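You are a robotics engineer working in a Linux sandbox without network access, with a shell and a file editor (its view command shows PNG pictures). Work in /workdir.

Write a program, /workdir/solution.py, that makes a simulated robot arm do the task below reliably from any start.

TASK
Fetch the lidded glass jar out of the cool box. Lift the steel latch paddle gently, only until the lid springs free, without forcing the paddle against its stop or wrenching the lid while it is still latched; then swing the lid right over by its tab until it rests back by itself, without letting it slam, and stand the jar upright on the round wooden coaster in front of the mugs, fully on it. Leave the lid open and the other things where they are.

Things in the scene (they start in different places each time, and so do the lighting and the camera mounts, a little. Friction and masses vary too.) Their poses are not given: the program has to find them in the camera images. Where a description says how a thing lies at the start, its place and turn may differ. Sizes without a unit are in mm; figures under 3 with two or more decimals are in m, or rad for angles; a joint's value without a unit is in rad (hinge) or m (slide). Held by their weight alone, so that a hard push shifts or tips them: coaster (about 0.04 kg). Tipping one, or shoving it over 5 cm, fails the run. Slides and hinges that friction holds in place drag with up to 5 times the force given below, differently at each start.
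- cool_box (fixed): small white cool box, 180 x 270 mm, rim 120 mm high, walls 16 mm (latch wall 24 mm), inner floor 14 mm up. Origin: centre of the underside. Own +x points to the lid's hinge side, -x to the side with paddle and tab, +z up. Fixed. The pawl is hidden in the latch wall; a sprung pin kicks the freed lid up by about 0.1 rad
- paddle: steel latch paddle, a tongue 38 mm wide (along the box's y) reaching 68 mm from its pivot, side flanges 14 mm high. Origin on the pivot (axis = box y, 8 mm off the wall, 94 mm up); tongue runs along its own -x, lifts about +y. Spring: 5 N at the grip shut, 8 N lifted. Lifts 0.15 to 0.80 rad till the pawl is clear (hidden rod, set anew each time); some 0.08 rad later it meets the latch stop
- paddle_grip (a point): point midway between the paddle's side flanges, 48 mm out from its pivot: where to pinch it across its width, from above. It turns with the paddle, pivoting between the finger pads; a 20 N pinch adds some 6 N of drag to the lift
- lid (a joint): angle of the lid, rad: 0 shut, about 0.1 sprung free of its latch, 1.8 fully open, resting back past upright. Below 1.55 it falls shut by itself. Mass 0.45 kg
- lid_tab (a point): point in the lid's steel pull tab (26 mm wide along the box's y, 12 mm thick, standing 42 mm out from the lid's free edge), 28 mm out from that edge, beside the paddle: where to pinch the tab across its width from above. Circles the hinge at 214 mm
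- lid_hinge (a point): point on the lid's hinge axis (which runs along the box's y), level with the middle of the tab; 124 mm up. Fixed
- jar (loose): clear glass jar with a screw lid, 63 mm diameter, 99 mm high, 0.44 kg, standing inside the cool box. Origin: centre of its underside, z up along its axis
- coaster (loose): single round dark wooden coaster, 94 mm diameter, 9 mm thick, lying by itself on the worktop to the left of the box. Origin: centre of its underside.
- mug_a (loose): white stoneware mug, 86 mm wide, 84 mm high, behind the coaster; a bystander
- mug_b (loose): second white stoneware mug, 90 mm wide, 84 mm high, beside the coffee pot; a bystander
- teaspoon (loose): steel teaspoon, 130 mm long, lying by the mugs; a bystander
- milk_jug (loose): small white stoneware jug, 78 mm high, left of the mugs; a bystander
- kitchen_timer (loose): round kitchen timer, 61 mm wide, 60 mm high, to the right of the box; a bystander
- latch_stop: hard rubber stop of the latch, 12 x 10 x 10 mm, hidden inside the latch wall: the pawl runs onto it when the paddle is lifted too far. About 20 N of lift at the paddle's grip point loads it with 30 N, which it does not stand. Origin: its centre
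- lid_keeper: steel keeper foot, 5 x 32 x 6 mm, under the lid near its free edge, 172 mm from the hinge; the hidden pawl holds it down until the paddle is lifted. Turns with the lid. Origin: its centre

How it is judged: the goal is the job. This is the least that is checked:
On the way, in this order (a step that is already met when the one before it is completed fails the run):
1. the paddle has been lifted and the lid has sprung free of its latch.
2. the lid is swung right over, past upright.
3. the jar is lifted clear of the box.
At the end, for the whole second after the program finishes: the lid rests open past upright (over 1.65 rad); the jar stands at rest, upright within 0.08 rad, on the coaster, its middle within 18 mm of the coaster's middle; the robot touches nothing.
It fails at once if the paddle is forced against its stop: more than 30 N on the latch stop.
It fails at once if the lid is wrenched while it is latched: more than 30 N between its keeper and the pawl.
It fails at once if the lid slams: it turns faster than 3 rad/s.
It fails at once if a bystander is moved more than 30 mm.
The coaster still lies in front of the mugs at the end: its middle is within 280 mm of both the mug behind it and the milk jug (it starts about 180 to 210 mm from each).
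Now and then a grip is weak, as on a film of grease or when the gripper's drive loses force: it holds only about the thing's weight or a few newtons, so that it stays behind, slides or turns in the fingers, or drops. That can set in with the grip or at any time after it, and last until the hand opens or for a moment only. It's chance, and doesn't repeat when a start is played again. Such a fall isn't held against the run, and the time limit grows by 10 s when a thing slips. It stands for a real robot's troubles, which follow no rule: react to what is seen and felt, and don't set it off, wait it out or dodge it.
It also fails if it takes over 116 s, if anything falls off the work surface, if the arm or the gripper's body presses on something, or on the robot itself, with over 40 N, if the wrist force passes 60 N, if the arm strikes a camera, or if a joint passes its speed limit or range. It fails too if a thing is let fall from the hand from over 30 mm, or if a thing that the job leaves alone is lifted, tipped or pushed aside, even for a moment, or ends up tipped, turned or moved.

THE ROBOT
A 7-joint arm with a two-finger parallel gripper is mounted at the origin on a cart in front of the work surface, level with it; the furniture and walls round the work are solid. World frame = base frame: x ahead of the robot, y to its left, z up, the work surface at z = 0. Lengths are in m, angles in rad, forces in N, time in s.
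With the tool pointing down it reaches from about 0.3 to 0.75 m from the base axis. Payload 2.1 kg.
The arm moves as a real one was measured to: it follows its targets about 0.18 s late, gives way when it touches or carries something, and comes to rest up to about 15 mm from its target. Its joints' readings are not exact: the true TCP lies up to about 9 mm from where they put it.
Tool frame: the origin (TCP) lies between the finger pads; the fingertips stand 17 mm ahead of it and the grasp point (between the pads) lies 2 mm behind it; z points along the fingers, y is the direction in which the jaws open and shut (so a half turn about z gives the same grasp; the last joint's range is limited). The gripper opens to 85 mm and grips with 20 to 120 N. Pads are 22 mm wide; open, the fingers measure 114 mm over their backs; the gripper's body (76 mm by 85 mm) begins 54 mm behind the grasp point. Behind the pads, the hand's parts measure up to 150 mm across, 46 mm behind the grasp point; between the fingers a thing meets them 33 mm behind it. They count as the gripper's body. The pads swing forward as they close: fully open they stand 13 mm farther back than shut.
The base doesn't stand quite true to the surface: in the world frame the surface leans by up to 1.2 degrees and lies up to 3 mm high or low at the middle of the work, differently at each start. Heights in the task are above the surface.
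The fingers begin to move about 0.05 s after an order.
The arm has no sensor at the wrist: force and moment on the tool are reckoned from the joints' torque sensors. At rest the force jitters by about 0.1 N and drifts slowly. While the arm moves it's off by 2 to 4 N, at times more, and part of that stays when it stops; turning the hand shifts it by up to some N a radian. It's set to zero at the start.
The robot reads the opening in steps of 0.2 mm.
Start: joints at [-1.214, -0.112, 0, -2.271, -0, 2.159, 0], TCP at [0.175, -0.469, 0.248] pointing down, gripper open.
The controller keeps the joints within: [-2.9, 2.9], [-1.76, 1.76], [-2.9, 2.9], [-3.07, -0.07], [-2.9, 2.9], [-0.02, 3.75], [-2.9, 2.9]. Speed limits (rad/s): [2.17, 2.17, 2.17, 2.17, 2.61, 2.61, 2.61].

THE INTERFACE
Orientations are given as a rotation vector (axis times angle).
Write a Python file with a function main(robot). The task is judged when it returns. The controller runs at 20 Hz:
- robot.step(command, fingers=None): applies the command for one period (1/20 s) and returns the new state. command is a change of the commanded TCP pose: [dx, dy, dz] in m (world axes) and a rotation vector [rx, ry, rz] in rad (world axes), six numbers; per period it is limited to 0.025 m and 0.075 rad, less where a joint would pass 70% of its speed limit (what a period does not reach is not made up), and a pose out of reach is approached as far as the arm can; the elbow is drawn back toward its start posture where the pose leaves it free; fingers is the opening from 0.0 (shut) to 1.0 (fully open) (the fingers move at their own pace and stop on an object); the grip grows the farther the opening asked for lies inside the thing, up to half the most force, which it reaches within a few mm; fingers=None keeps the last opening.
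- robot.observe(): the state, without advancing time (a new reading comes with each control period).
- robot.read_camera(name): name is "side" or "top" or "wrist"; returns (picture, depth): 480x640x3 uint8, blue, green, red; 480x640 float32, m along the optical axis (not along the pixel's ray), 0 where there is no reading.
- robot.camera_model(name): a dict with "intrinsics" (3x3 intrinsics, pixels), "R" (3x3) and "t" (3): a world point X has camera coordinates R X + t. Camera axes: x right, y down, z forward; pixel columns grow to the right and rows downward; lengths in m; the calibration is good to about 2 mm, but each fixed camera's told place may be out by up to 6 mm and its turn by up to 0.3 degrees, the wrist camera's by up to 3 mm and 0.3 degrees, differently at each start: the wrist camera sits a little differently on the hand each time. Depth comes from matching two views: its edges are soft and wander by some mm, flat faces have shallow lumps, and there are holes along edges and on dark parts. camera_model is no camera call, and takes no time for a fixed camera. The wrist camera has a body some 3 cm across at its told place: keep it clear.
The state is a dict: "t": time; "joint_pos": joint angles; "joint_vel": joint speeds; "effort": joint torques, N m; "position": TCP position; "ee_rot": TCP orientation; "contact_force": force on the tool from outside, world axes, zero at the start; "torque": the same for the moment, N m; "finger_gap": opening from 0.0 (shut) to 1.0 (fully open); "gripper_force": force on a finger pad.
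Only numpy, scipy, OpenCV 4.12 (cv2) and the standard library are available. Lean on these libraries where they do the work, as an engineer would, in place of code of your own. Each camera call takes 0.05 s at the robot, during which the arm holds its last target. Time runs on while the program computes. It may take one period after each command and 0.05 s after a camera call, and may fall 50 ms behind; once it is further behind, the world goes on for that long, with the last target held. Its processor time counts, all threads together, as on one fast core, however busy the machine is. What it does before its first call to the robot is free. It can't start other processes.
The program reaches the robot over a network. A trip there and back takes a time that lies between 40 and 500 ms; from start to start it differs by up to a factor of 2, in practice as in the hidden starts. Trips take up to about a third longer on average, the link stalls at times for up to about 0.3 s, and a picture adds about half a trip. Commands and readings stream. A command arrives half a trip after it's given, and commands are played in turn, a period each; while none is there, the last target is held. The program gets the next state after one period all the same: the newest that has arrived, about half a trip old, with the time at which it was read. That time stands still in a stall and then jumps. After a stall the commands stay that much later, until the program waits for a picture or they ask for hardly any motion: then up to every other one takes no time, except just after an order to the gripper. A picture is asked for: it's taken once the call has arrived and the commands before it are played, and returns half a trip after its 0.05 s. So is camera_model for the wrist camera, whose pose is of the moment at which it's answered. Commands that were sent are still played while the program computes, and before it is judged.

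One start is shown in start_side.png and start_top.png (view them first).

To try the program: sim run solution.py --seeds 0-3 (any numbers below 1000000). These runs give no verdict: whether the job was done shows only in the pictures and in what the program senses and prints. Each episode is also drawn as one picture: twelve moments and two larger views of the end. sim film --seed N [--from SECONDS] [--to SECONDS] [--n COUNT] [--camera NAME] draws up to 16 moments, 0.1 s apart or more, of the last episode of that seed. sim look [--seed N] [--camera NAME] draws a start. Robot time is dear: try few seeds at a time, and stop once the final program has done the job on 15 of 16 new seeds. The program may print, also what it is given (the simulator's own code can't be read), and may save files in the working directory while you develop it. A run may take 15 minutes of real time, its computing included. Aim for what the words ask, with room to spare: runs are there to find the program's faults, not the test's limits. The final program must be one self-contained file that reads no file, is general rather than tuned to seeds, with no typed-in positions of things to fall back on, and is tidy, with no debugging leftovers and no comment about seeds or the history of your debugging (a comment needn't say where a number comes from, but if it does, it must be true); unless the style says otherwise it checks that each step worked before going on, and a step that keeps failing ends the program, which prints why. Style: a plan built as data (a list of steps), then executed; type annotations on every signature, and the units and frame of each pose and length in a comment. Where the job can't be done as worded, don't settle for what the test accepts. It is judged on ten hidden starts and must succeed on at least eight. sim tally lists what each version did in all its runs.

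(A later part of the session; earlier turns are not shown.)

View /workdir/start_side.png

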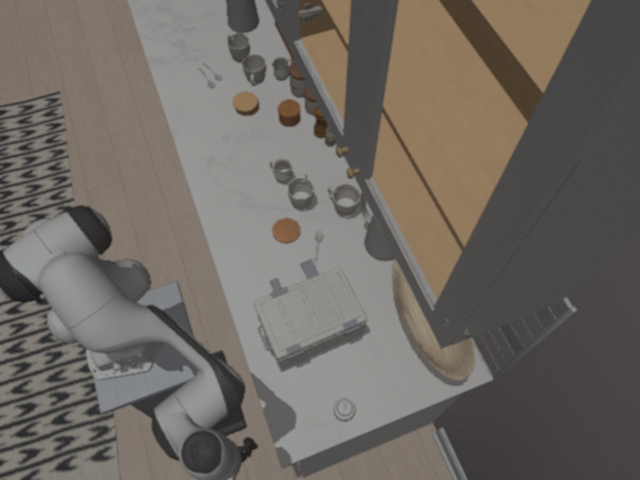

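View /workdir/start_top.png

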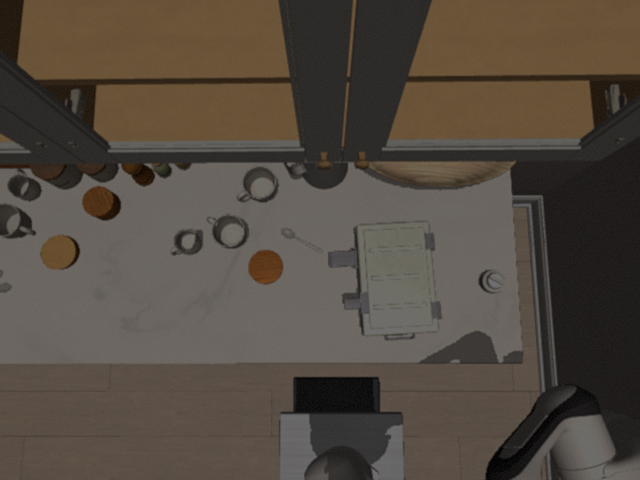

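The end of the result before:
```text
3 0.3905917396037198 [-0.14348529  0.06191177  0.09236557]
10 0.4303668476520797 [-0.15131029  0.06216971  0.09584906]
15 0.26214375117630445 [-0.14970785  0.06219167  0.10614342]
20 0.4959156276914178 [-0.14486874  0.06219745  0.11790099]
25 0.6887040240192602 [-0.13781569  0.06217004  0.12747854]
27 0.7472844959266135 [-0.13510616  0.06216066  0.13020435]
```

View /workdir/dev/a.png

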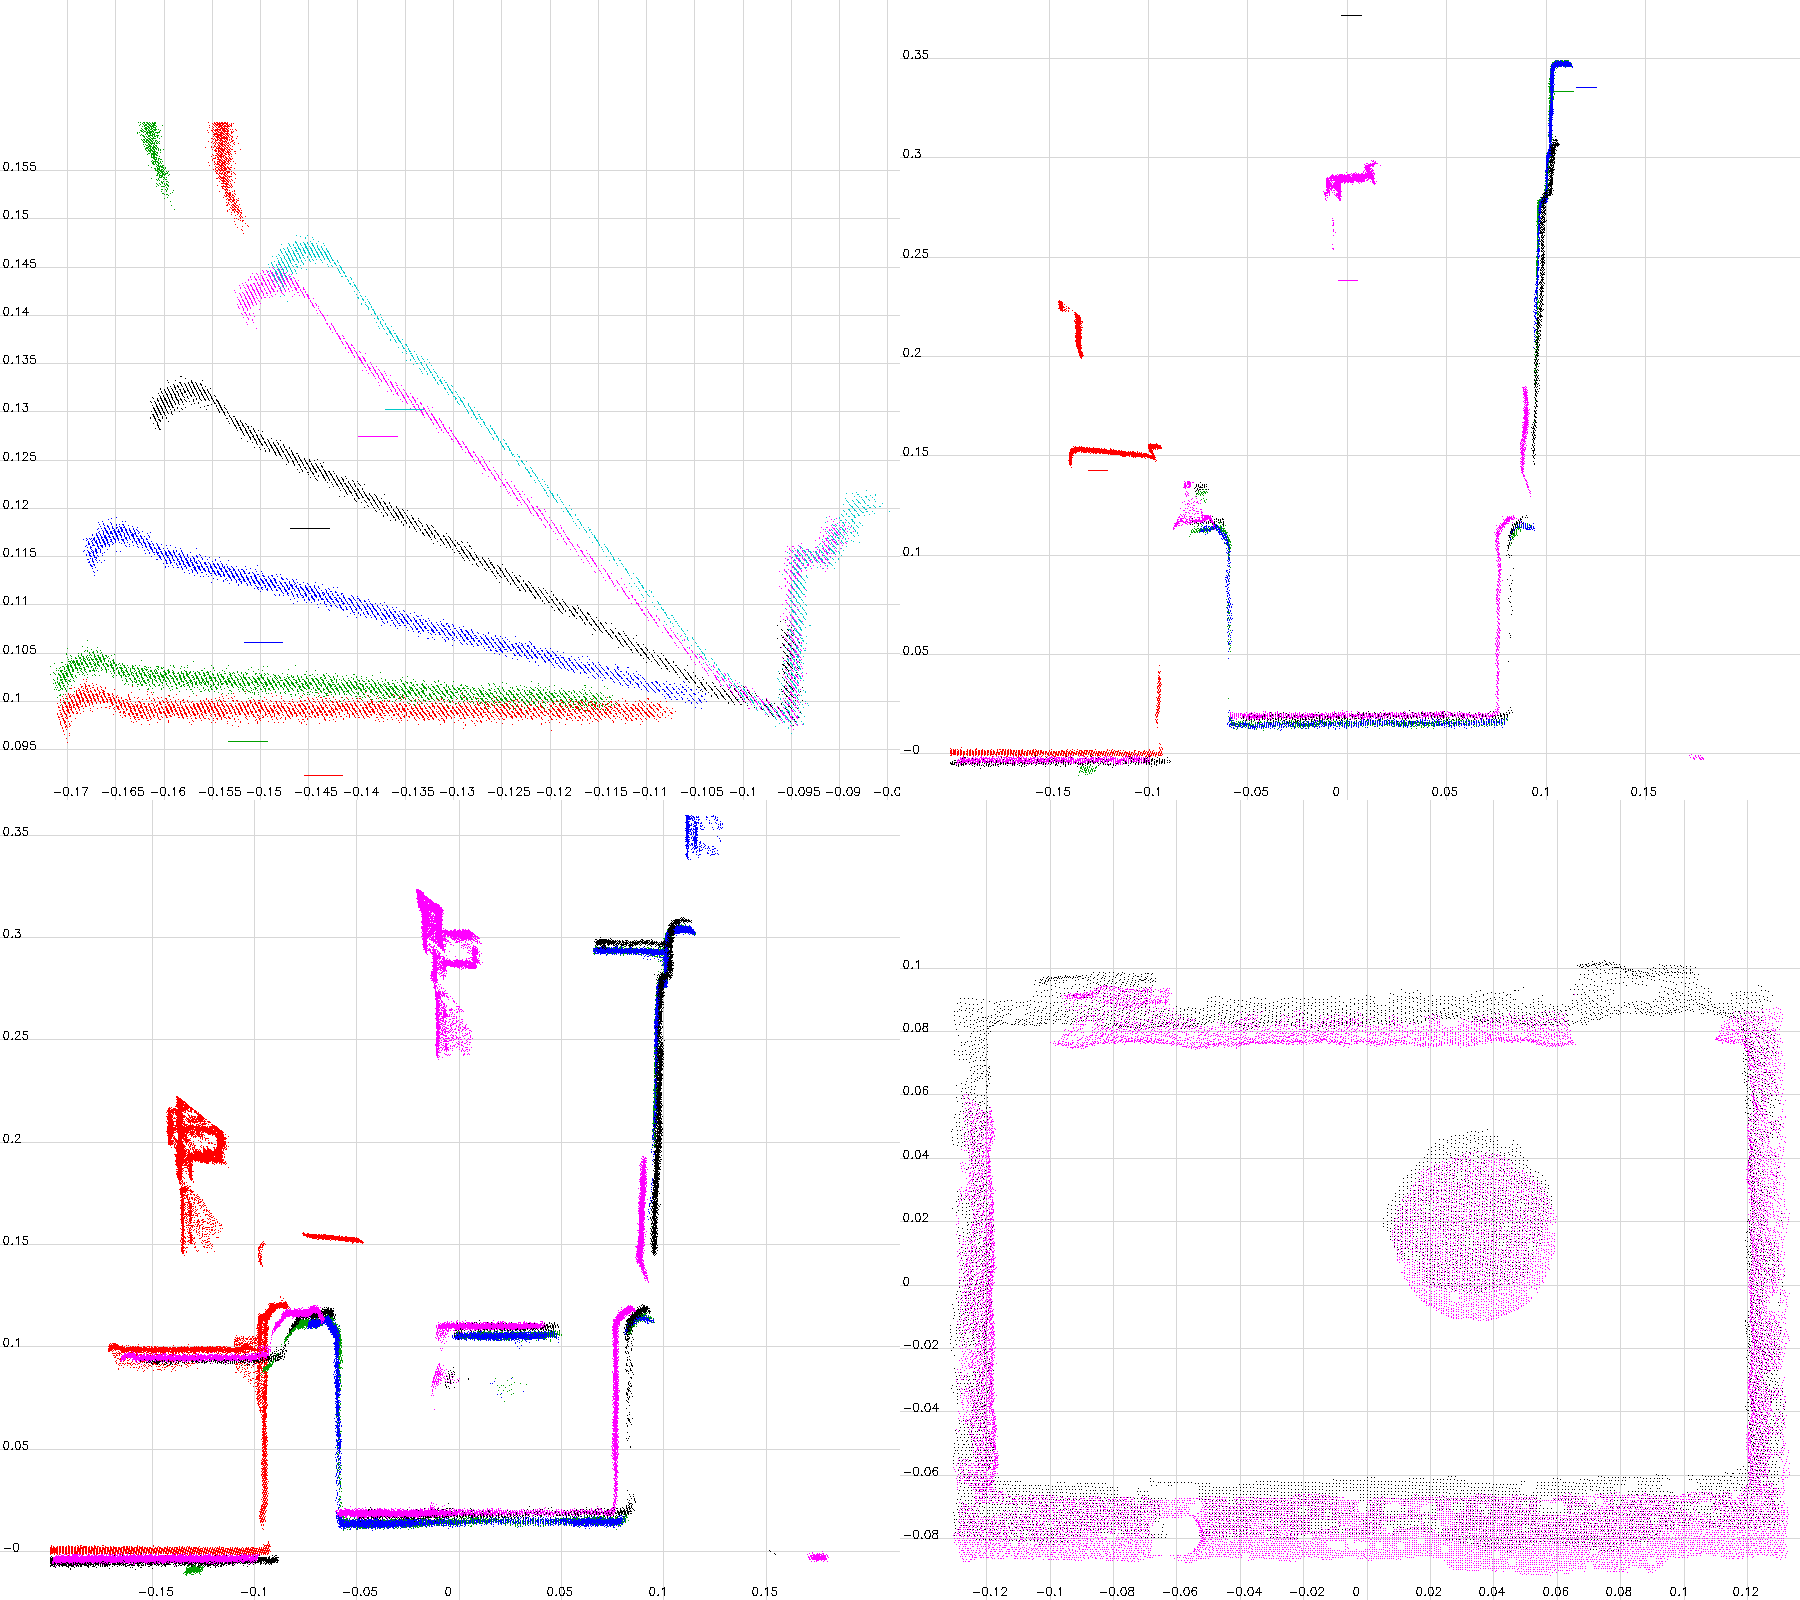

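```bash
cd /workdir; cat > solution.py <<'E'
"""Unlatch the cool box, swing its lid open and stand the jar on the coaster.

Units: m, rad, N, s throughout. Frames:
  world  the robot's base frame.
  tool   origin at the TCP, z along the fingers, y along the jaws' travel.
  table  origin on the worktop over the world's origin, z along the worktop's normal.
  box    origin under the box's middle, x toward the hinge, y along it, z up.

The job is the list PLAN at the end of the file. Each step checks its own result; after a
failure its recovery looks at the scene afresh and the plan resumes at an earlier step.
"""
from __future__ import annotations

from dataclasses import dataclass, field
from typing import Any, Callable, Sequence

import cv2
import numpy as np
from scipy.spatial.transform import Rotation

Array = np.ndarray
Vector = Sequence[float] | Array
Watch = Callable[[], None]  # called every period of a move; raises StepFailed to end it

# The robot.
PERIOD = 0.05  # s
FULL_OPENING = 0.085  # m between the pads
BUMP_FORCE = 30.0  # N on the tool that ends any move
UP = np.array([0.0, 0.0, 1.0])
HAND_DOWN = Rotation.from_euler("x", np.pi)  # tool in a level frame: camera on its -x side

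# The things' sizes, m; heights are above the worktop.
BOX_SIZE = np.array([0.180, 0.270])  # along box x and y
BOX_FLOOR = 0.014
BOX_RIM = 0.120
PADDLE_WIDTH = 0.038
PADDLE_LENGTH = 0.068  # pivot to tip
PADDLE_RADIUS = 0.048  # pivot to grip point
TAB_WIDTH = 0.026
TAB_THICKNESS = 0.012
TAB_RADIUS = 0.214  # hinge to grip point
TAB_TIP_RADIUS = 0.228  # hinge to tip
HINGE_HEIGHT = 0.124
JAR_HEIGHT = 0.099
JAR_CAP_RADIUS = 0.027
COASTER_RADIUS = 0.047
COASTER_HEIGHT = 0.009

# The lid's angles, rad.
LID_FREE = 0.06  # above this it is off its latch
LID_RESTING = 1.72  # above this it counts as resting back
LID_BACK = 1.80  # its end stop

# How the job is done.
LIFT_STEP = 0.004  # m of the arm's target between two looks at the lid
LIFT_FORCE_LIMIT = 27.0  # N at the paddle, spring and pinch drag included
SWING_FORCE_LIMIT = 18.0  # N at the tab
SWING_RATE = 0.35  # rad/s, mean
JAR_GRIP_DEPTH = 0.027  # m from the jar's top down to the TCP
CARRY_HEIGHT = BOX_RIM + 0.040  # m, the jar's underside as it leaves the box
VIEW_HEIGHT = 0.22  # m, TCP above the worktop for a wrist picture
PLACE_TOLERANCE = 0.011  # m between the middles of jar and coaster
MAX_FAILURES = 4  # of one step


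class StepFailed(Exception):
    """A step did not do what it should; the message says why."""


def require(condition: bool, reason: str) -> None:
    if not condition:
        raise StepFailed(reason)


# ---------------------------------------------------------------- geometry


@dataclass
class Frame:
    """A pose in a parent frame (the world, unless said otherwise)."""

    origin: Array  # m
    turn: Rotation

    def outer(self, points: Vector) -> Array:
        """Points (m) of this frame in the parent frame."""
        return self.origin + np.asarray(points) @ self.turn.as_matrix().T

    def inner(self, points: Vector) -> Array:
        """Points (m) of the parent frame in this frame."""
        return (np.asarray(points) - self.origin) @ self.turn.as_matrix()

    def child(self, origin: Vector, yaw: float) -> Frame:
        """The frame at `origin` (m, this frame), turned by `yaw` (rad) about this frame's z."""
        return Frame(self.outer(origin), self.turn * Rotation.from_euler("z", yaw))


def spoke(angle: float) -> Array:
    """Unit vector (box frame) from pivot to tip of the paddle or lid, raised by `angle` (rad)."""
    return np.array([-np.cos(angle), 0.0, np.sin(angle)])


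def tangent(angle: float) -> Array:
    """Unit vector (box frame) in which that tip moves as it rises."""
    return spoke(angle + np.pi / 2)


def spoke_angle(offset: Array) -> float:
    """Angle (rad) of the spoke through `offset` (m from the pivot, box frame)."""
    return float(np.arctan2(offset[2], -offset[0]))


def ease(seconds: float) -> Array:
    """Shares of a move, one per period, that start and end at rest."""
    count = max(1, int(np.ceil(seconds / PERIOD)))
    return (1 - np.cos(np.pi * np.arange(1, count + 1) / count)) / 2


def crop(points: Array, low: Vector, high: Vector) -> Array:
    """The points inside an axis-aligned block (m, the points' frame)."""
    return points[np.all((points > low) & (points < high), axis=1)]


# ---------------------------------------------------------------- the arm


class Arm:
    """Moves the compliant arm and keeps track of its target. Poses: m, world frame."""

    def __init__(self, robot: Any) -> None:
        self.robot = robot
        self.state: dict[str, Any] = robot.observe()
        self.skew = Rotation.identity()  # from the hand's told orientation to its true one
        self.target = self.position.copy()
        self.target_turn = self.tool.turn

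    @property
    def position(self) -> Array:
        return np.asarray(self.state["position"])

    @property
    def tool(self) -> Frame:
        return Frame(self.position, self.skew * Rotation.from_rotvec(self.state["ee_rot"]))

    @property
    def force(self) -> Array:
        """N on the tool, world axes."""
        return np.asarray(self.state["contact_force"])

    @property
    def gap(self) -> float:
        """m between the pads."""
        return self.state["finger_gap"] * FULL_OPENING

    @property
    def pinch(self) -> float:
        """N on a pad."""
        return self.state["gripper_force"]

    def correct_skew(self, correction: Rotation) -> None:
        self.skew = correction * self.skew
        self.target_turn = correction * self.target_turn

    def send(self, target: Array, turn: Rotation | None = None, gap: float | None = None) -> None:
        """Command a TCP pose and an opening (m) for one period."""
        turn = self.target_turn if turn is None else turn
        command = np.r_[target - self.target, (turn * self.target_turn.inv()).as_rotvec()]
        self.state = self.robot.step(command, None if gap is None else gap / FULL_OPENING)
        self.target, self.target_turn = target, turn

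    def hold(self, seconds: float) -> None:
        for _ in range(round(seconds / PERIOD)):
            self.send(self.target)

    def glide(self, *waypoints: Array, turn: Rotation | None = None, speed: float = 0.22,
              watch: Watch | None = None) -> None:
        """Move the target through `waypoints` at a mean `speed` (m/s) at most."""
        path = np.array([self.target, *waypoints])
        marks = np.r_[0.0, np.cumsum(np.linalg.norm(np.diff(path, axis=0), axis=1))]  # m
        first_turn = self.target_turn
        swing = np.zeros(3) if turn is None else (turn * first_turn.inv()).as_rotvec()
        seconds = max(marks[-1] / speed, 2.5 * np.sqrt(marks[-1]), np.linalg.norm(swing) / 0.6)
        pushed = max(BUMP_FORCE, np.linalg.norm(self.force) + 5.0)  # N; lets it back out
        for share in ease(seconds):
            point = np.array([np.interp(share * marks[-1], marks, axis) for axis in path.T])
            self.send(point, Rotation.from_rotvec(share * swing) * first_turn)
            require(np.linalg.norm(self.force) < pushed, "the hand ran into something")
            if watch:
                watch()

    def rest(self) -> None:
        """Wait until every command has been played and the arm and fingers stand still."""
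        self.robot.camera_model("wrist")  # answered only after the commands before it
        self.hold(3 * PERIOD)
        for _ in range(30):
            time, position, gap = self.state["t"], self.position, self.gap
            self.hold(PERIOD)
            moved = np.linalg.norm(self.position - position) + abs(self.gap - gap)  # m
            if moved < 0.005 * (self.state["t"] - time):
                return

    def settle(self, goal: Array, turn: Rotation, tolerance: float = 0.002) -> None:
        """Shift the target until the arm itself is within `tolerance` (m) of the goal."""
        self.rest()
        for _ in range(4):
            miss, twist = goal - self.position, turn * self.tool.turn.inv()
            if np.linalg.norm(miss) < tolerance and twist.magnitude() < 0.02:
                return
            require(np.linalg.norm(miss) < 0.025, "the hand is held back from its goal")
            self.glide(self.target + miss, turn=twist * self.target_turn)
            self.rest()
        require(np.linalg.norm(goal - self.position) < tolerance + 0.003,
                "the hand does not settle at its goal")

    def set_fingers(self, gap: float) -> None:
        """Ask for an opening (m) and wait for the fingers."""
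        self.send(self.target, gap=gap)
        self.hold(0.25)
        self.rest()

    def let_go(self) -> None:
        """Take the strain off the arm, so that it does not spring away, and open the hand."""
        self.rest()
        self.glide(self.position, turn=self.tool.turn)
        self.set_fingers(FULL_OPENING)


# ---------------------------------------------------------------- seeing


@dataclass
class View:
    """The pixels of one picture that have a trustworthy depth."""

    points: Array  # N x 3, m, world frame
    colours: Array  # N x 3, blue, green, red


class Cameras:
    """Turns pictures into point clouds."""

    def __init__(self, arm: Arm) -> None:
        self.arm = arm
        self.rays: dict[str, Array] = {}  # per pixel, camera frame, at a depth of 1 m
        self.poses: dict[str, Frame] = {}  # world frame; the wrist camera's: tool frame
        rows, columns = np.indices((480, 640))
        pixels = np.dstack([columns, rows, np.ones_like(rows)])
        for name in ("top", "side", "wrist"):
            model = arm.robot.camera_model(name)
            self.rays[name] = pixels @ np.linalg.inv(model["intrinsics"]).T
            turn = Rotation.from_matrix(model["R"]).inv()
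            self.poses[name] = Frame(-turn.apply(model["t"]), turn)
        told, tool = self.poses["wrist"], arm.tool
        self.poses["wrist"] = Frame(tool.inner(told.origin), tool.turn.inv() * told.turn)

    def read(self, name: str) -> tuple[Array, Array]:
        """Points (m, in the frame of the camera's pose) and their colours, without soft edges."""
        picture, depth = self.arm.robot.read_camera(name)
        self.arm.state = self.arm.robot.observe()
        jump = cv2.morphologyEx(depth, cv2.MORPH_GRADIENT, np.ones((3, 3), np.uint8))  # m
        good = (depth > 0) & (jump < 0.003 + 0.025 * depth)
        return self.poses[name].outer(self.rays[name][good] * depth[good, None]), picture[good]

    def fixed(self, name: str) -> View:
        return View(*self.read(name))

    def wrist(self) -> View:
        """The wrist camera's view without the fingers. The arm must be at rest."""
        points, colours = self.read("wrist")  # tool frame
        between_pads = (np.abs(points[:, 1]) < self.arm.gap / 2 - 0.006) & (points[:, 2] > -0.033)
        keep = between_pads | (points[:, 2] > 0.022)
        return View(self.arm.tool.outer(points[keep]), colours[keep])

    def centre_wrist_camera(self) -> None:
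        """Correct the wrist camera's sideways place by the open pads, which are symmetric."""
        points, _ = self.read("wrist")  # tool frame
        pads = [crop(points, [-0.008, y - 0.008, -0.030], [0.008, y + 0.008, -0.005])
                for y in (-FULL_OPENING / 2, FULL_OPENING / 2)]
        if min(map(len, pads)) > 20:
            self.poses["wrist"].origin[1] -= np.mean([np.median(pad[:, 1]) for pad in pads])


def fit_table(view: View) -> Frame:
    """The table frame, from the worktop within the arm's reach."""
    near = crop(view.points[::5], [0.3, -0.5, -0.03], [0.75, 0.5, 0.03])  # m, world frame
    require(len(near) > 500, "the worktop is not in view")
    terms = np.c_[near[:, :2], np.ones(len(near))]
    flat = np.abs(near[:, 2] - np.median(near[:, 2])) < 0.015
    for band in (0.010, 0.006, 0.004, 0.004):  # m
        plane = np.linalg.lstsq(terms[flat], near[flat, 2], rcond=None)[0]
        flat = np.abs(terms @ plane - near[:, 2]) < band
    lean = Rotation.align_vectors([[-plane[0], -plane[1], 1.0]], [UP])[0]
    return Frame(plane[2] * UP, lean)


def rasterise(points: Array, cell: float) -> tuple[Array, Array]:
    """Occupancy of the points' xy in cells of `cell` (m), and the xy (m) of cell (0, 0)."""
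    corner = points[:, :2].min(axis=0) - 0.07
    cells = np.rint((points[:, :2] - corner) / cell).astype(int)
    grid = np.zeros(cells.max(axis=0) + round(0.07 / cell), np.uint8)
    grid[cells[:, 0], cells[:, 1]] = 1
    return cv2.morphologyEx(grid, cv2.MORPH_CLOSE, np.ones((3, 3), np.uint8)), corner


def find_disc(points: Array, radius: float, cell: float, name: str) -> Array:
    """Middle (xy, m, the points' frame) of the best free-standing disc of `radius` (m)."""
    require(len(points) > 100, f"the {name} is not in view")
    grid, corner = rasterise(points, cell)
    reach = round(1.4 * radius / cell)
    distance = cell * np.hypot(*np.mgrid[-reach:reach + 1, -reach:reach + 1])  # m
    disc, ring = distance < radius, (distance > 1.1 * radius) & (distance < 1.4 * radius)
    score = cv2.filter2D(grid, cv2.CV_32F, disc / disc.sum() - ring / ring.sum())
    require(score.max() > 0.6, f"nothing in view looks like the {name}")
    return corner + cell * np.array(np.unravel_index(score.argmax(), score.shape))


def enclosing_circle(points: Array) -> tuple[Array, float]:
    """Middle (xy) and radius, m in the points' frame, of the smallest circle round them."""
    middle, radius = cv2.minEnclosingCircle((1000 * points[:, :2]).astype(np.float32))
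    return np.array(middle) / 1000, radius / 1000


def near(points: Array, middle: Array, radius: float) -> Array:
    """The points whose xy lies within `radius` of `middle` (m, the points' frame)."""
    return points[np.linalg.norm(points[:, :2] - middle[:2], axis=1) < radius]


def find_box(view: View, table: Frame) -> Frame:
    """The box frame, to about 1 cm: the lid's outline, with the paddle on its -x side."""
    points = table.inner(view.points)
    high = crop(points, [0.25, -0.6, BOX_RIM], [0.8, 0.6, BOX_RIM + 0.04])
    require(len(high) > 1000, "nothing is as high as the box's lid")
    cell = 0.004  # m
    grid, corner = rasterise(high, cell)
    brush = cv2.getStructuringElement(cv2.MORPH_ELLIPSE, (15, 15))
    count, labels = cv2.connectedComponents(cv2.morphologyEx(grid, cv2.MORPH_OPEN, brush))
    for label in range(1, count):
        outline = corner + cell * np.argwhere(labels == label)
        middle, sides, degrees = cv2.minAreaRect(outline.astype(np.float32))
        if np.abs(np.sort(sides) - BOX_SIZE).max() < 0.035:
            yaw = np.radians(degrees) + (np.pi / 2 if sides[0] > sides[1] else 0.0)
            return max((table.child([*middle, 0.0], yaw + flip) for flip in (0.0, np.pi)),
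                       key=lambda box: len(paddle_points(box.inner(view.points))))
    raise StepFailed("nothing has the outline of the box")


def paddle_points(points: Array) -> Array:
    """Those points (m, box frame) that stand out from the latch wall at the paddle's height."""
    return crop(points, [-0.18, -0.12, 0.085], [-0.115, 0.12, 0.110])


def find_tongue(points: Array, width: float, name: str) -> Array:
    """Middle of the tip of a tongue's upper face (m, box frame); it points along -x."""
    require(len(points) > 200, f"the {name} is not in view")
    face = points[np.abs(points[:, 2] - np.median(points[:, 2])) < 0.005]
    face = face[np.abs(face[:, 1] - np.median(face[:, 1])) < width / 2 + 0.005]
    left, right = np.percentile(face[:, 1], [1, 99])
    require(abs(right - left - width) < 0.010, f"what should be the {name} has the wrong width")
    return np.array([np.percentile(face[:, 0], 0.5), (left + right) / 2, np.median(face[:, 2])])


def wood_points(view: View, table: Frame) -> Array:
    """Points (m, table frame) that lie on the worktop and are much redder than it."""
    points = table.inner(view.points)
    low = np.abs(points[:, 2] - COASTER_HEIGHT / 2) < 0.018
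    blue, green, red = view.colours[low].astype(np.float32).T
    redness = (red - blue) / (blue + green + red + 10.0)
    return points[low][redness > np.median(redness) + 0.12]


def measure_coaster(view: View, guess: Array) -> Array:
    """Middle of the coaster's upper face from a wrist view; it and `guess`: m, world frame."""
    table = fit_table(view)
    wood = near(wood_points(view, table), table.inner(guess), COASTER_RADIUS + 0.06)
    require(len(wood) > 200, "the coaster is not in view")
    middle, radius = enclosing_circle(wood)
    require(abs(radius - COASTER_RADIUS) < 0.006, "the coaster is not wholly in view")
    return table.outer([*middle, COASTER_HEIGHT])


def measure_jar(view: View, table: Frame, guess: Array, reach: float) -> Array:
    """Middle of the standing jar's top, within `reach` of `guess` (all m, world frame)."""
    points = near(table.inner(view.points), table.inner(guess), reach + JAR_CAP_RADIUS)
    high = points[np.abs(points[:, 2] - JAR_HEIGHT - BOX_FLOOR / 2) < 0.016]
    top = near(high, find_disc(high, JAR_CAP_RADIUS, 0.002, "jar's top"), JAR_CAP_RADIUS + 0.004)
    height = np.median(top[:, 2])
    middle, _ = enclosing_circle(top[np.abs(top[:, 2] - height) < 0.003])
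    return table.outer([*middle, height])


def measure_held_jar(view: View, tool: Frame) -> Frame:
    """The held jar's pose in the tool frame: origin under its middle, z down along its axis."""
    points = crop(tool.inner(view.points), [-0.045, -0.018, -0.036], [0.045, 0.018, 0.018])
    require(len(points) > 300, "the jar is not between the fingers")
    strip = points[np.abs(points[:, 1]) < 0.008]
    inner = strip[np.abs(strip[:, 0] - np.median(strip[:, 0])) < 0.010]
    along_x, along_z, x, z = cv2.fitLine(inner[:, [0, 2]].astype(np.float32),
                                         cv2.DIST_L1, 0, 1e-4, 1e-3).ravel()
    cap = Frame(np.array([x, 0.0, z]), Rotation.from_euler("y", -np.arctan(along_z / along_x)))
    face = crop(cap.inner(strip), [-0.05, -0.01, -0.002], [0.05, 0.01, 0.002])
    edge = np.percentile(face[:, 0], 0.5)  # m, cap frame: the rim nearest the camera
    return cap.child([edge + JAR_CAP_RADIUS, 0.0, JAR_HEIGHT], 0.0)


# ---------------------------------------------------------------- what is known of the scene


def unknown() -> Any:
    """A field that an early step fills in from the pictures."""
    return field(init=False, repr=False)


@dataclass
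class Job:
    arm: Arm
    cameras: Cameras
    table: Frame = unknown()
    box: Frame = unknown()
    paddle_tip: Array = unknown()  # m, box frame, upper face, paddle down
    hinge: Array = unknown()  # m, box frame, in line with the tab
    pivot: Array = unknown()  # m, box frame: what the TCP circles with the paddle pinched
    coaster: Array = unknown()  # m, world frame, middle of its upper face
    jar: Array = unknown()  # m, world frame, middle of its top when last seen standing
    held_gap: float = unknown()  # m between the pads when the jar was gripped
    lid_angle: float = 0.0  # rad, when last seen

    @property
    def box_turn(self) -> Rotation:
        """Hand down, jaws along the box's y, camera on the side away from the hinge."""
        return self.box.turn * HAND_DOWN

    @property
    def hand(self) -> Array:
        """The TCP, m, box frame."""
        return self.box.inner(self.arm.position)

    def over(self, point: Array, height: float) -> Array:
        """The point `height` (m) above the worktop over `point` (m, world frame)."""
        return self.table.outer([*self.table.inner(point)[:2], height])

    def look(self, *waypoints: Array) -> View:
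        """Move through `waypoints` (m, world frame), hand down, and take a wrist picture."""
        self.arm.glide(*waypoints, turn=self.box_turn)
        self.arm.rest()
        return self.cameras.wrist()

    def viewpoint(self, point: Array) -> Array:
        """TCP position that puts the wrist camera over `point` (both m, world frame)."""
        return self.over(point + self.box.turn.apply([0.06, 0.0, 0.0]), VIEW_HEIGHT)

    def is_in_box(self, point: Array) -> bool:
        """Whether `point` (m, world frame) lies over the box."""
        return bool(np.all(np.abs(self.box.inner(point)[:2]) < BOX_SIZE / 2))

    def push_along(self, direction: Array, unloaded: Array) -> float:
        """N with which the hand pushes along `direction` (box frame), over the reading `unloaded`."""
        return float((unloaded - self.arm.force) @ self.box.turn.apply(direction))


def lid_is_free(job: Job) -> bool:
    return job.lid_angle > LID_FREE


def lid_is_resting(job: Job) -> bool:
    return job.lid_angle > LID_RESTING


def find_tab_tip(job: Job, view: View) -> Array:
    """The tab's tip (m, box frame, upper face) with the lid shut or just sprung."""
    points = crop(job.box.inner(view.points), [-0.16, -0.12, 0.12], [-0.11, 0.12, 0.175])
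    return find_tongue(points, TAB_WIDTH, "tab")


def measure_lid_by_tab(job: Job, view: View) -> float:
    """The angle (rad) of the shut or just sprung lid, from the tab's height over the paddle's."""
    paddle = find_tongue(paddle_points(job.box.inner(view.points)), PADDLE_WIDTH, "paddle")
    height = find_tab_tip(job, view)[2] - (paddle[2] - job.paddle_tip[2]) - TAB_THICKNESS / 2
    return float(np.arcsin((height - HINGE_HEIGHT) / TAB_RADIUS))


def measure_lid_by_face(job: Job, view: View) -> float:
    """The lid's angle (rad), from the slope of whichever face is in view."""
    points = crop(job.box.inner(view.points), [-0.1, -0.1, BOX_RIM + 0.012], [0.2, 0.1, 0.32])
    offsets = (points - job.hinge)[:, [0, 2]]  # m from the hinge, box x and z
    face = offsets[np.abs(np.linalg.norm(offsets, axis=1) - 0.10) < 0.05]
    require(len(face) > 200, "the lid is not in view")
    line = cv2.fitLine(face[::4].astype(np.float32), cv2.DIST_L1, 0, 1e-4, 1e-3).ravel()
    along = line[:2] * np.sign(line[:2] @ line[2:])  # pointing away from the hinge
    return float(np.arctan2(along[1], -along[0]))


def lid_height(job: Job) -> float:
    """Height (m, box frame) of the lid's free half, from the side camera."""
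    points = job.box.inner(job.cameras.fixed("side").points)
    lid = crop(points, [-0.075, -0.12, BOX_RIM], [-0.01, 0.12, BOX_RIM + 0.06])
    require(len(lid) > 200, "the side camera cannot see the lid")
    return float(np.median(lid[:, 2]))


# ---------------------------------------------------------------- steps: finding things


def find_things(job: Job) -> None:
    view = job.cameras.fixed("top")
    job.table = fit_table(view)
    job.box = find_box(view, job.table)
    wood = crop(wood_points(view, job.table), [0.25, -0.6, -1.0], [0.8, 0.6, 1.0])
    job.coaster = job.table.outer([*find_disc(wood, COASTER_RADIUS, 0.004, "coaster"),
                                   COASTER_HEIGHT])


def survey_box(job: Job) -> None:
    """Calibrate the hand, then measure the box as the arm's own readings place it."""
    arm = job.arm
    seen = fit_table(job.look(job.box.outer([-0.14, 0.0, VIEW_HEIGHT])))
    arm.correct_skew(job.table.turn * seen.turn.inv())
    job.cameras.centre_wrist_camera()
    view = job.cameras.wrist()
    job.table = Frame(fit_table(view).origin, job.table.turn)
    job.box = Frame(job.over(job.box.origin, 0.0), job.box.turn)

    wall = crop(job.box.inner(view.points), [-0.115, -0.11, 0.02], [-0.06, 0.11, 0.075])
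    require(len(wall) > 300, "the latch wall is not in view")
    slope, offset = np.polyfit(wall[:, 1], wall[:, 0], 1)
    job.box = job.box.child([offset + BOX_SIZE[0] / 2, 0.0, 0.0], -np.arctan(slope))

    job.paddle_tip = find_tongue(paddle_points(job.box.inner(view.points)), PADDLE_WIDTH, "paddle")
    tab = find_tab_tip(job, view)
    job.hinge = np.array([tab[0] + TAB_TIP_RADIUS, tab[1], HINGE_HEIGHT])


def look_at_coaster(job: Job) -> None:
    outside = job.box.outer([-0.15, 0.0, VIEW_HEIGHT + 0.04])
    route = [outside] if job.is_in_box(job.arm.target) else []
    job.coaster = measure_coaster(job.look(*route, job.viewpoint(job.coaster)), job.coaster)


# ---------------------------------------------------------------- steps: the latch


def pinch_paddle(job: Job) -> None:
    arm, box = job.arm, job.box
    inward = np.array([PADDLE_LENGTH - PADDLE_RADIUS, 0.0, -0.007])  # m, box frame: tip to TCP
    grip = job.paddle_tip + inward
    above = np.array([grip[0], (grip[1] + job.hand[1]) / 2, VIEW_HEIGHT - 0.02])
    arm.glide(box.outer(above), box.outer(grip + 0.05 * UP), box.outer(grip),
              turn=job.box_turn, speed=0.10)
    arm.rest()
    points = paddle_points(box.inner(job.cameras.wrist().points))
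    arm.settle(box.outer(find_tongue(points, PADDLE_WIDTH, "paddle") + inward), job.box_turn)
    arm.set_fingers(PADDLE_WIDTH - 0.001)  # a light pinch of about 20 N
    require(arm.pinch > 8.0, "the pads do not press on the paddle")
    job.pivot = job.hand - PADDLE_RADIUS * spoke(0.0)


def lift_paddle(job: Job) -> None:
    """Lift in small steps, looking at the lid after each, then let the paddle down again.

    The arm is softer than the latch: its target leads the paddle along the arc, and the lead
    sets the force, so one step past the release adds only a few newtons.
    """
    arm = job.arm
    shut = lid_height(job)
    unloaded, trim = arm.force, arm.target - arm.position

    def aim(angle: float, lead: float) -> Array:
        """Target (m, world frame) that leads the paddle at `angle` (rad) by `lead` (m)."""
        return job.box.outer(job.pivot + PADDLE_RADIUS * spoke(angle) + lead * tangent(angle)) + trim

    travel = 0.010  # m of the target along the arc; this much only loads the arm
    angle = rise = 0.0  # rad of the paddle, m of the lid
    while rise < 0.005:
        require(angle < 1.1 and travel < 0.12, "the paddle is at its end and the lid is shut")
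        travel += LIFT_STEP
        arm.glide(aim(angle, travel - PADDLE_RADIUS * angle))
        arm.hold(0.2)
        rise = lid_height(job) - shut
        if 0.002 < rise < 0.005:  # it may be on its way up
            rise = lid_height(job) - shut
        angle = spoke_angle(job.hand - job.pivot)
        require(rise >= 0.005 or arm.pinch > 1.0, "the paddle slipped out of the fingers")
        if job.push_along(tangent(angle), unloaded) > LIFT_FORCE_LIMIT:
            break
    lead = travel - PADDLE_RADIUS * angle
    for share in 1 - ease(0.8 + angle):
        arm.send(aim(share * angle, share * lead))
    require(rise >= 0.005, "the paddle resists and the lid is still shut")


def leave_paddle(job: Job) -> None:
    """Open the hand and look at the tab from above."""
    job.arm.let_go()
    x, y, z = job.hand
    tab = job.hinge + TAB_RADIUS * spoke(0.0)
    route = [[x, y, max(z, 0.14)], [x, y + 0.2 * (tab[1] - y), max(z, 0.185)], [*tab[:2], 0.205]]
    job.lid_angle = measure_lid_by_tab(job, job.look(*job.box.outer(route)))


def confirm_lid_free(job: Job) -> None:
    leave_paddle(job)
    require(lid_is_free(job), "the lid is still latched")


# ---------------------------------------------------------------- steps: the lid


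def pinch_tab(job: Job) -> None:
    arm, box = job.arm, job.box
    grip = job.hinge + TAB_RADIUS * spoke(job.lid_angle)  # m, box frame
    arm.glide(box.outer(grip + 0.05 * UP), box.outer(grip), turn=job.box_turn, speed=0.10)
    if job.lid_angle < 0.3:
        arm.rest()
        tip = find_tab_tip(job, job.cameras.wrist())
        grip = tip + [TAB_TIP_RADIUS - TAB_RADIUS - 0.002, 0.0, -TAB_THICKNESS / 2]
        job.hinge = np.array([grip[0] + (TAB_RADIUS + 0.002) * np.cos(job.lid_angle), grip[1],
                              HINGE_HEIGHT])
    arm.settle(box.outer(grip), job.box_turn, 0.0025)
    arm.set_fingers(TAB_WIDTH - 0.008)
    require(abs(arm.gap - TAB_WIDTH) < 0.004, "the tab is not between the pads")


def swing_lid(job: Job) -> None:
    """Lead the tab round the hinge until the wrist camera shows the lid at its end stop."""
    arm = job.arm
    unloaded = arm.force
    offset = job.hand - job.hinge
    radius, angle = float(np.linalg.norm(offset[[0, 2]])), spoke_angle(offset)
    trim = arm.target - job.box.outer(job.hinge + radius * spoke(angle))  # m, world frame
    advance = LID_BACK + 0.02 - angle  # rad; the arm trails its target
    for _ in range(4):
        for share in ease(0.4 + advance / SWING_RATE):
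            on_arc = job.box.outer(job.hinge + radius * spoke(angle + share * advance))
            arm.send(on_arc + (1 - share) * trim)
            require(arm.gap > TAB_WIDTH - 0.005, "the tab slipped out of the fingers")
            require(np.linalg.norm(arm.force - unloaded) < BUMP_FORCE, "the lid is stuck")
            if spoke_angle(job.hand - job.hinge) < 0.13:
                require(job.push_along(UP, unloaded) < SWING_FORCE_LIMIT, "the lid is latched")
        angle, trim = angle + advance, np.zeros(3)
        arm.rest()
        job.lid_angle = measure_lid_by_face(job, job.cameras.wrist())
        pressing = job.push_along(tangent(angle), unloaded) > SWING_FORCE_LIMIT
        if job.lid_angle > LID_BACK - 0.025 or pressing:
            break
        advance = min(LID_BACK + 0.01 - job.lid_angle, 0.1)
    require(lid_is_resting(job), "the lid does not go right over")


def leave_tab(job: Job) -> None:
    """Open the hand, rise clear of the lid's sweep and look at the lid from above."""
    job.arm.let_go()
    x, y, _ = job.hand
    height = HINGE_HEIGHT + TAB_TIP_RADIUS + 0.03  # m
    view = job.look(*job.box.outer([[x, y, height], [0.02, y / 2, height]]))
    job.lid_angle = measure_lid_by_face(job, view)
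    if job.lid_angle < 0.3:
        tab = job.hinge + TAB_RADIUS * spoke(0.0)
        job.lid_angle = measure_lid_by_tab(job, job.look(job.box.outer([*tab[:2], 0.205])))


def confirm_lid_resting(job: Job) -> None:
    leave_tab(job)
    require(lid_is_resting(job), "the lid does not rest back")
    job.jar = job.box.outer([0.0, 0.0, BOX_FLOOR + JAR_HEIGHT])


# ---------------------------------------------------------------- steps: the jar


def find_jar(job: Job) -> None:
    """Look for the standing jar round the place where it was last known to be."""
    spot = job.box.outer([0.02, 0.0, 0.25]) if job.is_in_box(job.jar) else job.viewpoint(job.jar)
    job.jar = measure_jar(job.look(spot), job.table, job.jar, 0.15)


def grip_jar(job: Job) -> None:
    arm, up = job.arm, job.table.turn.apply(UP)
    view = job.look(job.jar + 0.07 * up, job.jar + 0.03 * up)
    job.jar = measure_jar(view, job.table, job.jar, 0.03)
    arm.settle(job.jar + 0.025 * up, job.box_turn, 0.004)
    arm.glide(arm.target - (0.025 + JAR_GRIP_DEPTH) * up, speed=0.06)
    arm.settle(job.jar - JAR_GRIP_DEPTH * up, job.box_turn, 0.003)
    arm.set_fingers(0.0)
    require(0.05 < arm.gap < 0.07, "the jar is not between the pads")
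    job.held_gap = arm.gap


def tcp_height(underside: float) -> float:
    """TCP height (m) that holds the jar's underside at `underside` (m), the arm's sag included."""
    return underside + JAR_HEIGHT - JAR_GRIP_DEPTH + 0.008


def lift_jar(job: Job) -> None:
    arm = job.arm

    def watch() -> None:
        require(arm.gap > job.held_gap - 0.003, "the jar slides in the fingers")

    height = CARRY_HEIGHT if job.hand[0] > -0.21 else 0.05  # m
    arm.glide(job.over(arm.position, tcp_height(height)), speed=0.12, watch=watch)
    arm.rest()
    watch()
    held = measure_held_jar(job.cameras.wrist(), arm.tool)
    underside = job.table.inner(arm.tool.outer(held.origin))[2]
    require(underside > height - 0.015, "the jar hangs too low")


def carry_jar(job: Job) -> None:
    """Keep the height until the jar is past the paddle, then come down toward the coaster."""
    arm = job.arm

    def watch() -> None:
        if arm.gap > 0.04:
            job.jar = arm.position
        require(arm.gap > 0.04, "the jar fell out of the fingers")

    goal = job.over(job.coaster, tcp_height(COASTER_HEIGHT + 0.035))
    start, end = job.box.inner(arm.target), job.box.inner(goal)
    route = []
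    if start[0] > -0.21:
        past = start + (end - start) * min(1.0, (start[0] + 0.21) / (start[0] - end[0]))
        route = [job.box.outer([*past[:2], start[2]])]
    arm.glide(*route, goal, speed=0.15, watch=watch)
    arm.rest()
    watch()


def lower_until_supported(job: Job, depth: float) -> None:
    """Lower the held jar slowly, by `depth` (m) at most, until what is below bears it."""
    arm = job.arm
    step = -0.015 * PERIOD * job.table.turn.apply(UP)  # m a period
    hanging = arm.force[2]
    for _ in range(round(depth / np.linalg.norm(step))):
        arm.send(arm.target + step)
        require(arm.gap > 0.04, "the jar fell out of the fingers")
        if arm.force[2] - hanging > 7.0:
            return
    raise StepFailed("the jar does not come to stand")


def set_jar_down(job: Job) -> None:
    arm = job.arm
    held = measure_held_jar(job.cameras.wrist(), arm.tool)
    turn = job.box_turn * held.turn.inv()  # the hand that stands the jar upright
    goal = job.coaster + 0.010 * UP - turn.apply(held.origin)
    arm.glide(arm.target + goal - arm.position, turn=turn * arm.tool.turn.inv() * arm.target_turn,
              speed=0.06)
    arm.settle(goal, turn, 0.003)
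    lower_until_supported(job, 0.045)
    job.jar = job.over(arm.position, COASTER_HEIGHT + JAR_HEIGHT)


def leave_jar(job: Job) -> None:
    """Open the hand and rise straight up, clear of the jar."""
    job.arm.let_go()
    height = max(job.table.inner(job.arm.position)[2], VIEW_HEIGHT - 0.04)
    job.arm.glide(job.over(job.arm.position, height), speed=0.12)


def confirm_jar_placed(job: Job) -> None:
    leave_jar(job)
    view = job.look(job.viewpoint(job.coaster))
    job.jar = measure_jar(view, job.table, job.coaster, 0.08)
    job.coaster = measure_coaster(view, job.coaster)
    miss = np.linalg.norm(job.table.inner(job.jar)[:2] - job.table.inner(job.coaster)[:2])
    require(miss < PLACE_TOLERANCE, f"the jar stands {1000 * miss:.0f} mm off the coaster's middle")


def put_jar_back(job: Job) -> None:
    """Stand a jar that is still in the fingers on what is below it, and let go."""
    arm = job.arm
    arm.rest()
    if arm.gap > 0.04 and arm.pinch > 1.0:
        held = measure_held_jar(job.cameras.wrist(), arm.tool)
        clear = job.table.inner(arm.tool.outer(held.origin))[2] - BOX_FLOOR - 0.008  # m
        arm.glide(arm.target - max(clear, 0.0) * job.table.turn.apply(UP), speed=0.10)
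        arm.rest()
        lower_until_supported(job, 0.055)
    leave_jar(job)


def stay(job: Job) -> None:
    job.arm.rest()


# ---------------------------------------------------------------- the plan


@dataclass(frozen=True)
class Step:
    name: str
    act: Callable[[Job], None]  # raises StepFailed unless it worked
    recover: Callable[[Job], None]  # makes the hand free and looks at the scene again
    resume: str  # the step to go on with after the recovery
    needless: Callable[[Job], bool] | None = None


PLAN: list[Step] = [
    Step("find things", find_things, stay, "find things"),
    Step("survey box", survey_box, stay, "survey box"),
    Step("pinch paddle", pinch_paddle, leave_paddle, "pinch paddle", lid_is_free),
    Step("lift paddle", lift_paddle, leave_paddle, "pinch paddle", lid_is_free),
    Step("release paddle", confirm_lid_free, leave_paddle, "pinch paddle", lid_is_free),
    Step("pinch tab", pinch_tab, leave_tab, "pinch paddle", lid_is_resting),
    Step("swing lid", swing_lid, leave_tab, "pinch paddle", lid_is_resting),
    Step("release tab", confirm_lid_resting, stay, "pinch paddle"),
    Step("look at coaster", look_at_coaster, stay, "look at coaster"),
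    Step("find jar", find_jar, stay, "find jar"),
    Step("grip jar", grip_jar, leave_jar, "find jar"),
    Step("lift jar", lift_jar, put_jar_back, "find jar"),
    Step("carry jar", carry_jar, put_jar_back, "find jar"),
    Step("set jar down", set_jar_down, put_jar_back, "find jar"),
    Step("release jar", confirm_jar_placed, stay, "find jar"),
]


def execute(plan: list[Step], job: Job) -> None:
    """Run the plan; a step that keeps failing ends it."""
    names = [step.name for step in plan]
    failures = dict.fromkeys(names, 0)
    index = 0
    while index < len(plan):
        step = plan[index]
        try:
            if not (step.needless and step.needless(job)):
                step.act(job)
            index += 1
        except StepFailed as failure:
            failures[step.name] += 1
            print(f"{job.arm.state['t']:.1f} s: '{step.name}' failed: {failure}")
            if failures[step.name] == MAX_FAILURES:
                print(f"Giving up: '{step.name}' failed {MAX_FAILURES} times.")
                return
            try:
                step.recover(job)
            except StepFailed as trouble:
                print(f"Giving up: no recovery from '{step.name}': {trouble}")
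                return
            index = names.index(step.resume)
    print(f"{job.arm.state['t']:.1f} s: the jar stands on the coaster and the lid is open.")


def main(robot: Any) -> None:
    arm = Arm(robot)
    execute(PLAN, Job(arm, Cameras(arm)))
E
cat > dev/trace.py <<'E'

import dataclasses as _dc
def _wrap(st):
    def act(job):
        t0=job.arm.state['t'];R=job.arm.robot;n0=len(R.log)
        try: st.act(job)
        finally:
            F=np.array([l[0]['contact_force'] for l in R.log[n0:]] or [np.zeros(3)])
            print(f"[{job.arm.state['t']:5.1f}] {st.name:16s} dt={job.arm.state['t']-t0:4.1f} lid={job.lid_angle:.3f} gap={job.arm.gap*1e3:.1f} pinch={job.arm.pinch:.0f} Fmax={np.linalg.norm(F,axis=1).max():.0f}", (job.hand*1e3).round() if hasattr(job,'box') else '',end=' ')
            if st.name=='survey box':print(job.box.origin.round(3),job.box.turn.as_rotvec().round(3),job.arm.skew.as_rotvec().round(3),job.cameras.poses['wrist'].origin.round(4),job.paddle_tip.round(4),job.hinge.round(4),end='')
            if st.name in('find things','look at coaster','release jar'):print('coaster',job.coaster.round(4),job.box.inner(job.coaster).round(3),end='')
            if st.name in('find jar','grip jar','release jar'):print('jar',job.jar.round(4),job.box.inner(job.jar).round(3),end='')
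            print()
    return _dc.replace(st,act=act)
PLAN=[_wrap(s) for s in PLAN]
_mh=measure_held_jar
def measure_held_jar(v,t):
    h=_mh(v,t);print('   held',(h.origin*1e3).round(1),h.turn.as_rotvec().round(3));return h
_mf=measure_lid_by_face
def measure_lid_by_face(j,v):
    a=_mf(j,v);print('   face',round(a,3),'hand',round(spoke_angle(j.hand-j.hinge),3),j.arm.force.round(1));return a
E
cat > dev/mk.sh <<'E'
cd /workdir; cat solution.py dev/trace.py $1 dev/rec.py > dev/t.py
E
sh dev/mk.sh; sim run dev/t.py --seeds 1-2
```

```text
seed 1: ran (70.47 s, 0.27 s of it while the program computed)
  peaks (forces smoothed over 0.04 s; joint_speed as a share of its limit): {'wrist_N': 17.1, 'joint_speed': 0.35}
  printed:
    [  0.6] find things      dt= 0.6 lid=0.000 gap=84.9 pinch=0 Fmax=0 [ 389. -297.  252.] coaster [0.5113 0.1906 0.0026] [-0.284  0.015  0.009]
    [  5.5] survey box       dt= 4.9 lid=0.000 gap=84.9 pinch=0 Fmax=3 [-155.   -4.  207.] [ 0.483 -0.107  0.006] [-0.012  0.017 -1.601] [ 0.031  0.011 -0.   ] [-0.0707 -0.0246 -0.1257] [-0.1653  0.0663  0.098 ] [ 0.0922 -0.048   0.124 ]
    [ 11.7] pinch paddle     dt= 6.2 lid=0.000 gap=37.4 pinch=24 Fmax=16 [-146.   69.   91.] 
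    [ 24.5] lift paddle      dt=12.8 lid=0.000 gap=37.4 pinch=28 Fmax=16 [-143.   69.  110.] 
    [ 28.6] release paddle   dt= 4.0 lid=0.108 gap=84.9 pinch=0 Fmax=7 [-125.  -42.  204.] 
    [ 32.8] pinch tab        dt= 4.3 lid=0.108 gap=24.8 pinch=68 Fmax=5 [-124.  -48.  144.] 
       face 1.692 hand 1.735 [-1.5  5.5  4.6]
       face 1.794 hand 1.837 [-5.9  7.2  6.2]
    [ 41.0] swing lid        dt= 8.1 lid=1.794 gap=24.8 pinch=76 Fmax=13 [147. -59. 333.] 
       face 1.786 hand 1.324 [-0.7  0.1 -1.1]
    [ 44.8] release tab      dt= 3.8 lid=1.786 gap=84.9 pinch=0 Fmax=11 [ 25. -21. 383.] 
    [ 47.5] look at coaster  dt= 2.7 lid=1.786 gap=84.9 pinch=0 Fmax=3 [-238.   13.  220.] coaster [0.5181 0.181  0.0166] [-0.288  0.026  0.01 ]
    [ 49.8] find jar         dt= 2.3 lid=1.786 gap=84.9 pinch=0 Fmax=2 [ 17.   7. 246.] jar [ 0.4837 -0.1096  0.121 ] [ 0.003 -0.002  0.115]
    [ 55.1] grip jar         dt= 5.4 lid=1.786 gap=57.9 pinch=69 Fmax=14 [-0.  1. 90.] jar [ 0.4857 -0.108   0.1205] [0.001 0.    0.114]
       held [-4.4  0.  75.8] [ 0.    -0.059  0.   ]
    [ 57.3] lift jar         dt= 2.2 lid=1.786 gap=57.9 pinch=68 Fmax=8 [ -3.   0. 227.] 
    [ 60.6] carry jar        dt= 3.2 lid=1.786 gap=57.9 pinch=68 Fmax=6 [-287.   17.  117.] 
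       held [-4.   0.  75.7] [ 0.    -0.056  0.   ]
    [ 64.5] set jar down     dt= 3.9 lid=1.786 gap=57.9 pinch=69 Fmax=6 [-288.   30.   85.] 
    [ 68.9] release jar      dt= 4.5 lid=1.786 gap=84.9 pinch=0 Fmax=8 [-228.   35.  219.] coaster [0.5184 0.1826 0.0171] [-0.29   0.026  0.01 ]jar [0.5243 0.1726 0.1157] [-0.281  0.03   0.109]
    68.9 s: the jar stands on the coaster and the lid is open.
    LOG 7881 end t 68.975
seed 2: ran (67.53 s, 0.31 s of it while the program computed)
  peaks (forces smoothed over 0.04 s; joint_speed as a share of its limit): {'wrist_N': 18.36, 'joint_speed': 0.4}
  printed:
    [  0.5] find things      dt= 0.5 lid=0.000 gap=84.9 pinch=0 Fmax=0 [ 369. -221.  260.] coaster [0.47   0.3261 0.0118] [-0.469 -0.12   0.009]
    [  4.7] survey box       dt= 4.2 lid=0.000 gap=84.9 pinch=0 Fmax=3 [-148.   -3.  216.] [ 0.475 -0.165 -0.001] [ 0.016  0.01  -1.782] [0.028 0.007 0.   ] [-0.0707 -0.0224 -0.1257] [-0.1657  0.0616  0.0982] [ 0.092 -0.053  0.124]
    [  9.6] pinch paddle     dt= 4.9 lid=0.000 gap=37.4 pinch=24 Fmax=6 [-145.   63.   91.] 
    [ 21.8] lift paddle      dt=12.1 lid=0.000 gap=37.4 pinch=26 Fmax=19 [-143.   63.  106.] 
    [ 25.3] release paddle   dt= 3.5 lid=0.100 gap=84.9 pinch=0 Fmax=12 [-122.  -47.  204.] 
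    [ 29.3] pinch tab        dt= 4.0 lid=0.100 gap=24.8 pinch=68 Fmax=11 [-125.  -54.  143.] 
       face 1.679 hand 1.725 [-1.   4.6  4.4]
       face 1.786 hand 1.831 [-1.1  3.   5.5]
    [ 37.0] swing lid        dt= 7.8 lid=1.786 gap=24.8 pinch=79 Fmax=9 [144. -61. 332.] 
       face 1.786 hand 1.315 [-0.5 -2.9 -0.3]
    [ 40.6] release tab      dt= 3.6 lid=1.786 gap=84.9 pinch=0 Fmax=8 [ 22. -25. 381.] 
    [ 44.1] look at coaster  dt= 3.5 lid=1.786 gap=84.9 pinch=0 Fmax=4 [-416. -114.  220.] coaster [0.4684 0.3263 0.017 ] [-0.479 -0.11   0.01 ]
    [ 47.1] find jar         dt= 3.0 lid=1.786 gap=84.9 pinch=0 Fmax=4 [ 16.  -2. 249.] jar [ 0.4908 -0.1806  0.1134] [0.01  0.018 0.114]
    [ 52.0] grip jar         dt= 4.9 lid=1.786 gap=58.2 pinch=66 Fmax=4 [ 7. 21. 91.] jar [ 0.4936 -0.1789  0.1135] [0.008 0.021 0.114]
       held [-1.3  0.  76. ] [ 0.   -0.02  0.  ]
    [ 54.1] lift jar         dt= 2.1 lid=1.786 gap=58.2 pinch=66 Fmax=7 [  4.  20. 228.] 
    [ 58.5] carry jar        dt= 4.4 lid=1.786 gap=58.2 pinch=66 Fmax=7 [-472. -117.  117.] 
       held [-1.4  0.  76.1] [ 0.    -0.022  0.   ]
    [ 62.0] set jar down     dt= 3.5 lid=1.786 gap=58.2 pinch=66 Fmax=5 [-481. -106.   85.] 
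    [ 66.1] release jar      dt= 4.1 lid=1.786 gap=84.9 pinch=0 Fmax=8 [-423. -102.  219.] coaster [0.4691 0.3273 0.0175] [-0.48  -0.109  0.01 ]jar [0.4745 0.3223 0.1164] [-0.478 -0.103  0.109]
    66.1 s: the jar stands on the coaster and the lid is open.
    LOG 9364 end t 66.0667
seed 1 drawn, picture: /workdir/pics/film_9_1.png
seed 2 drawn, picture: /workdir/pics/film_9_2.png
2 run
```

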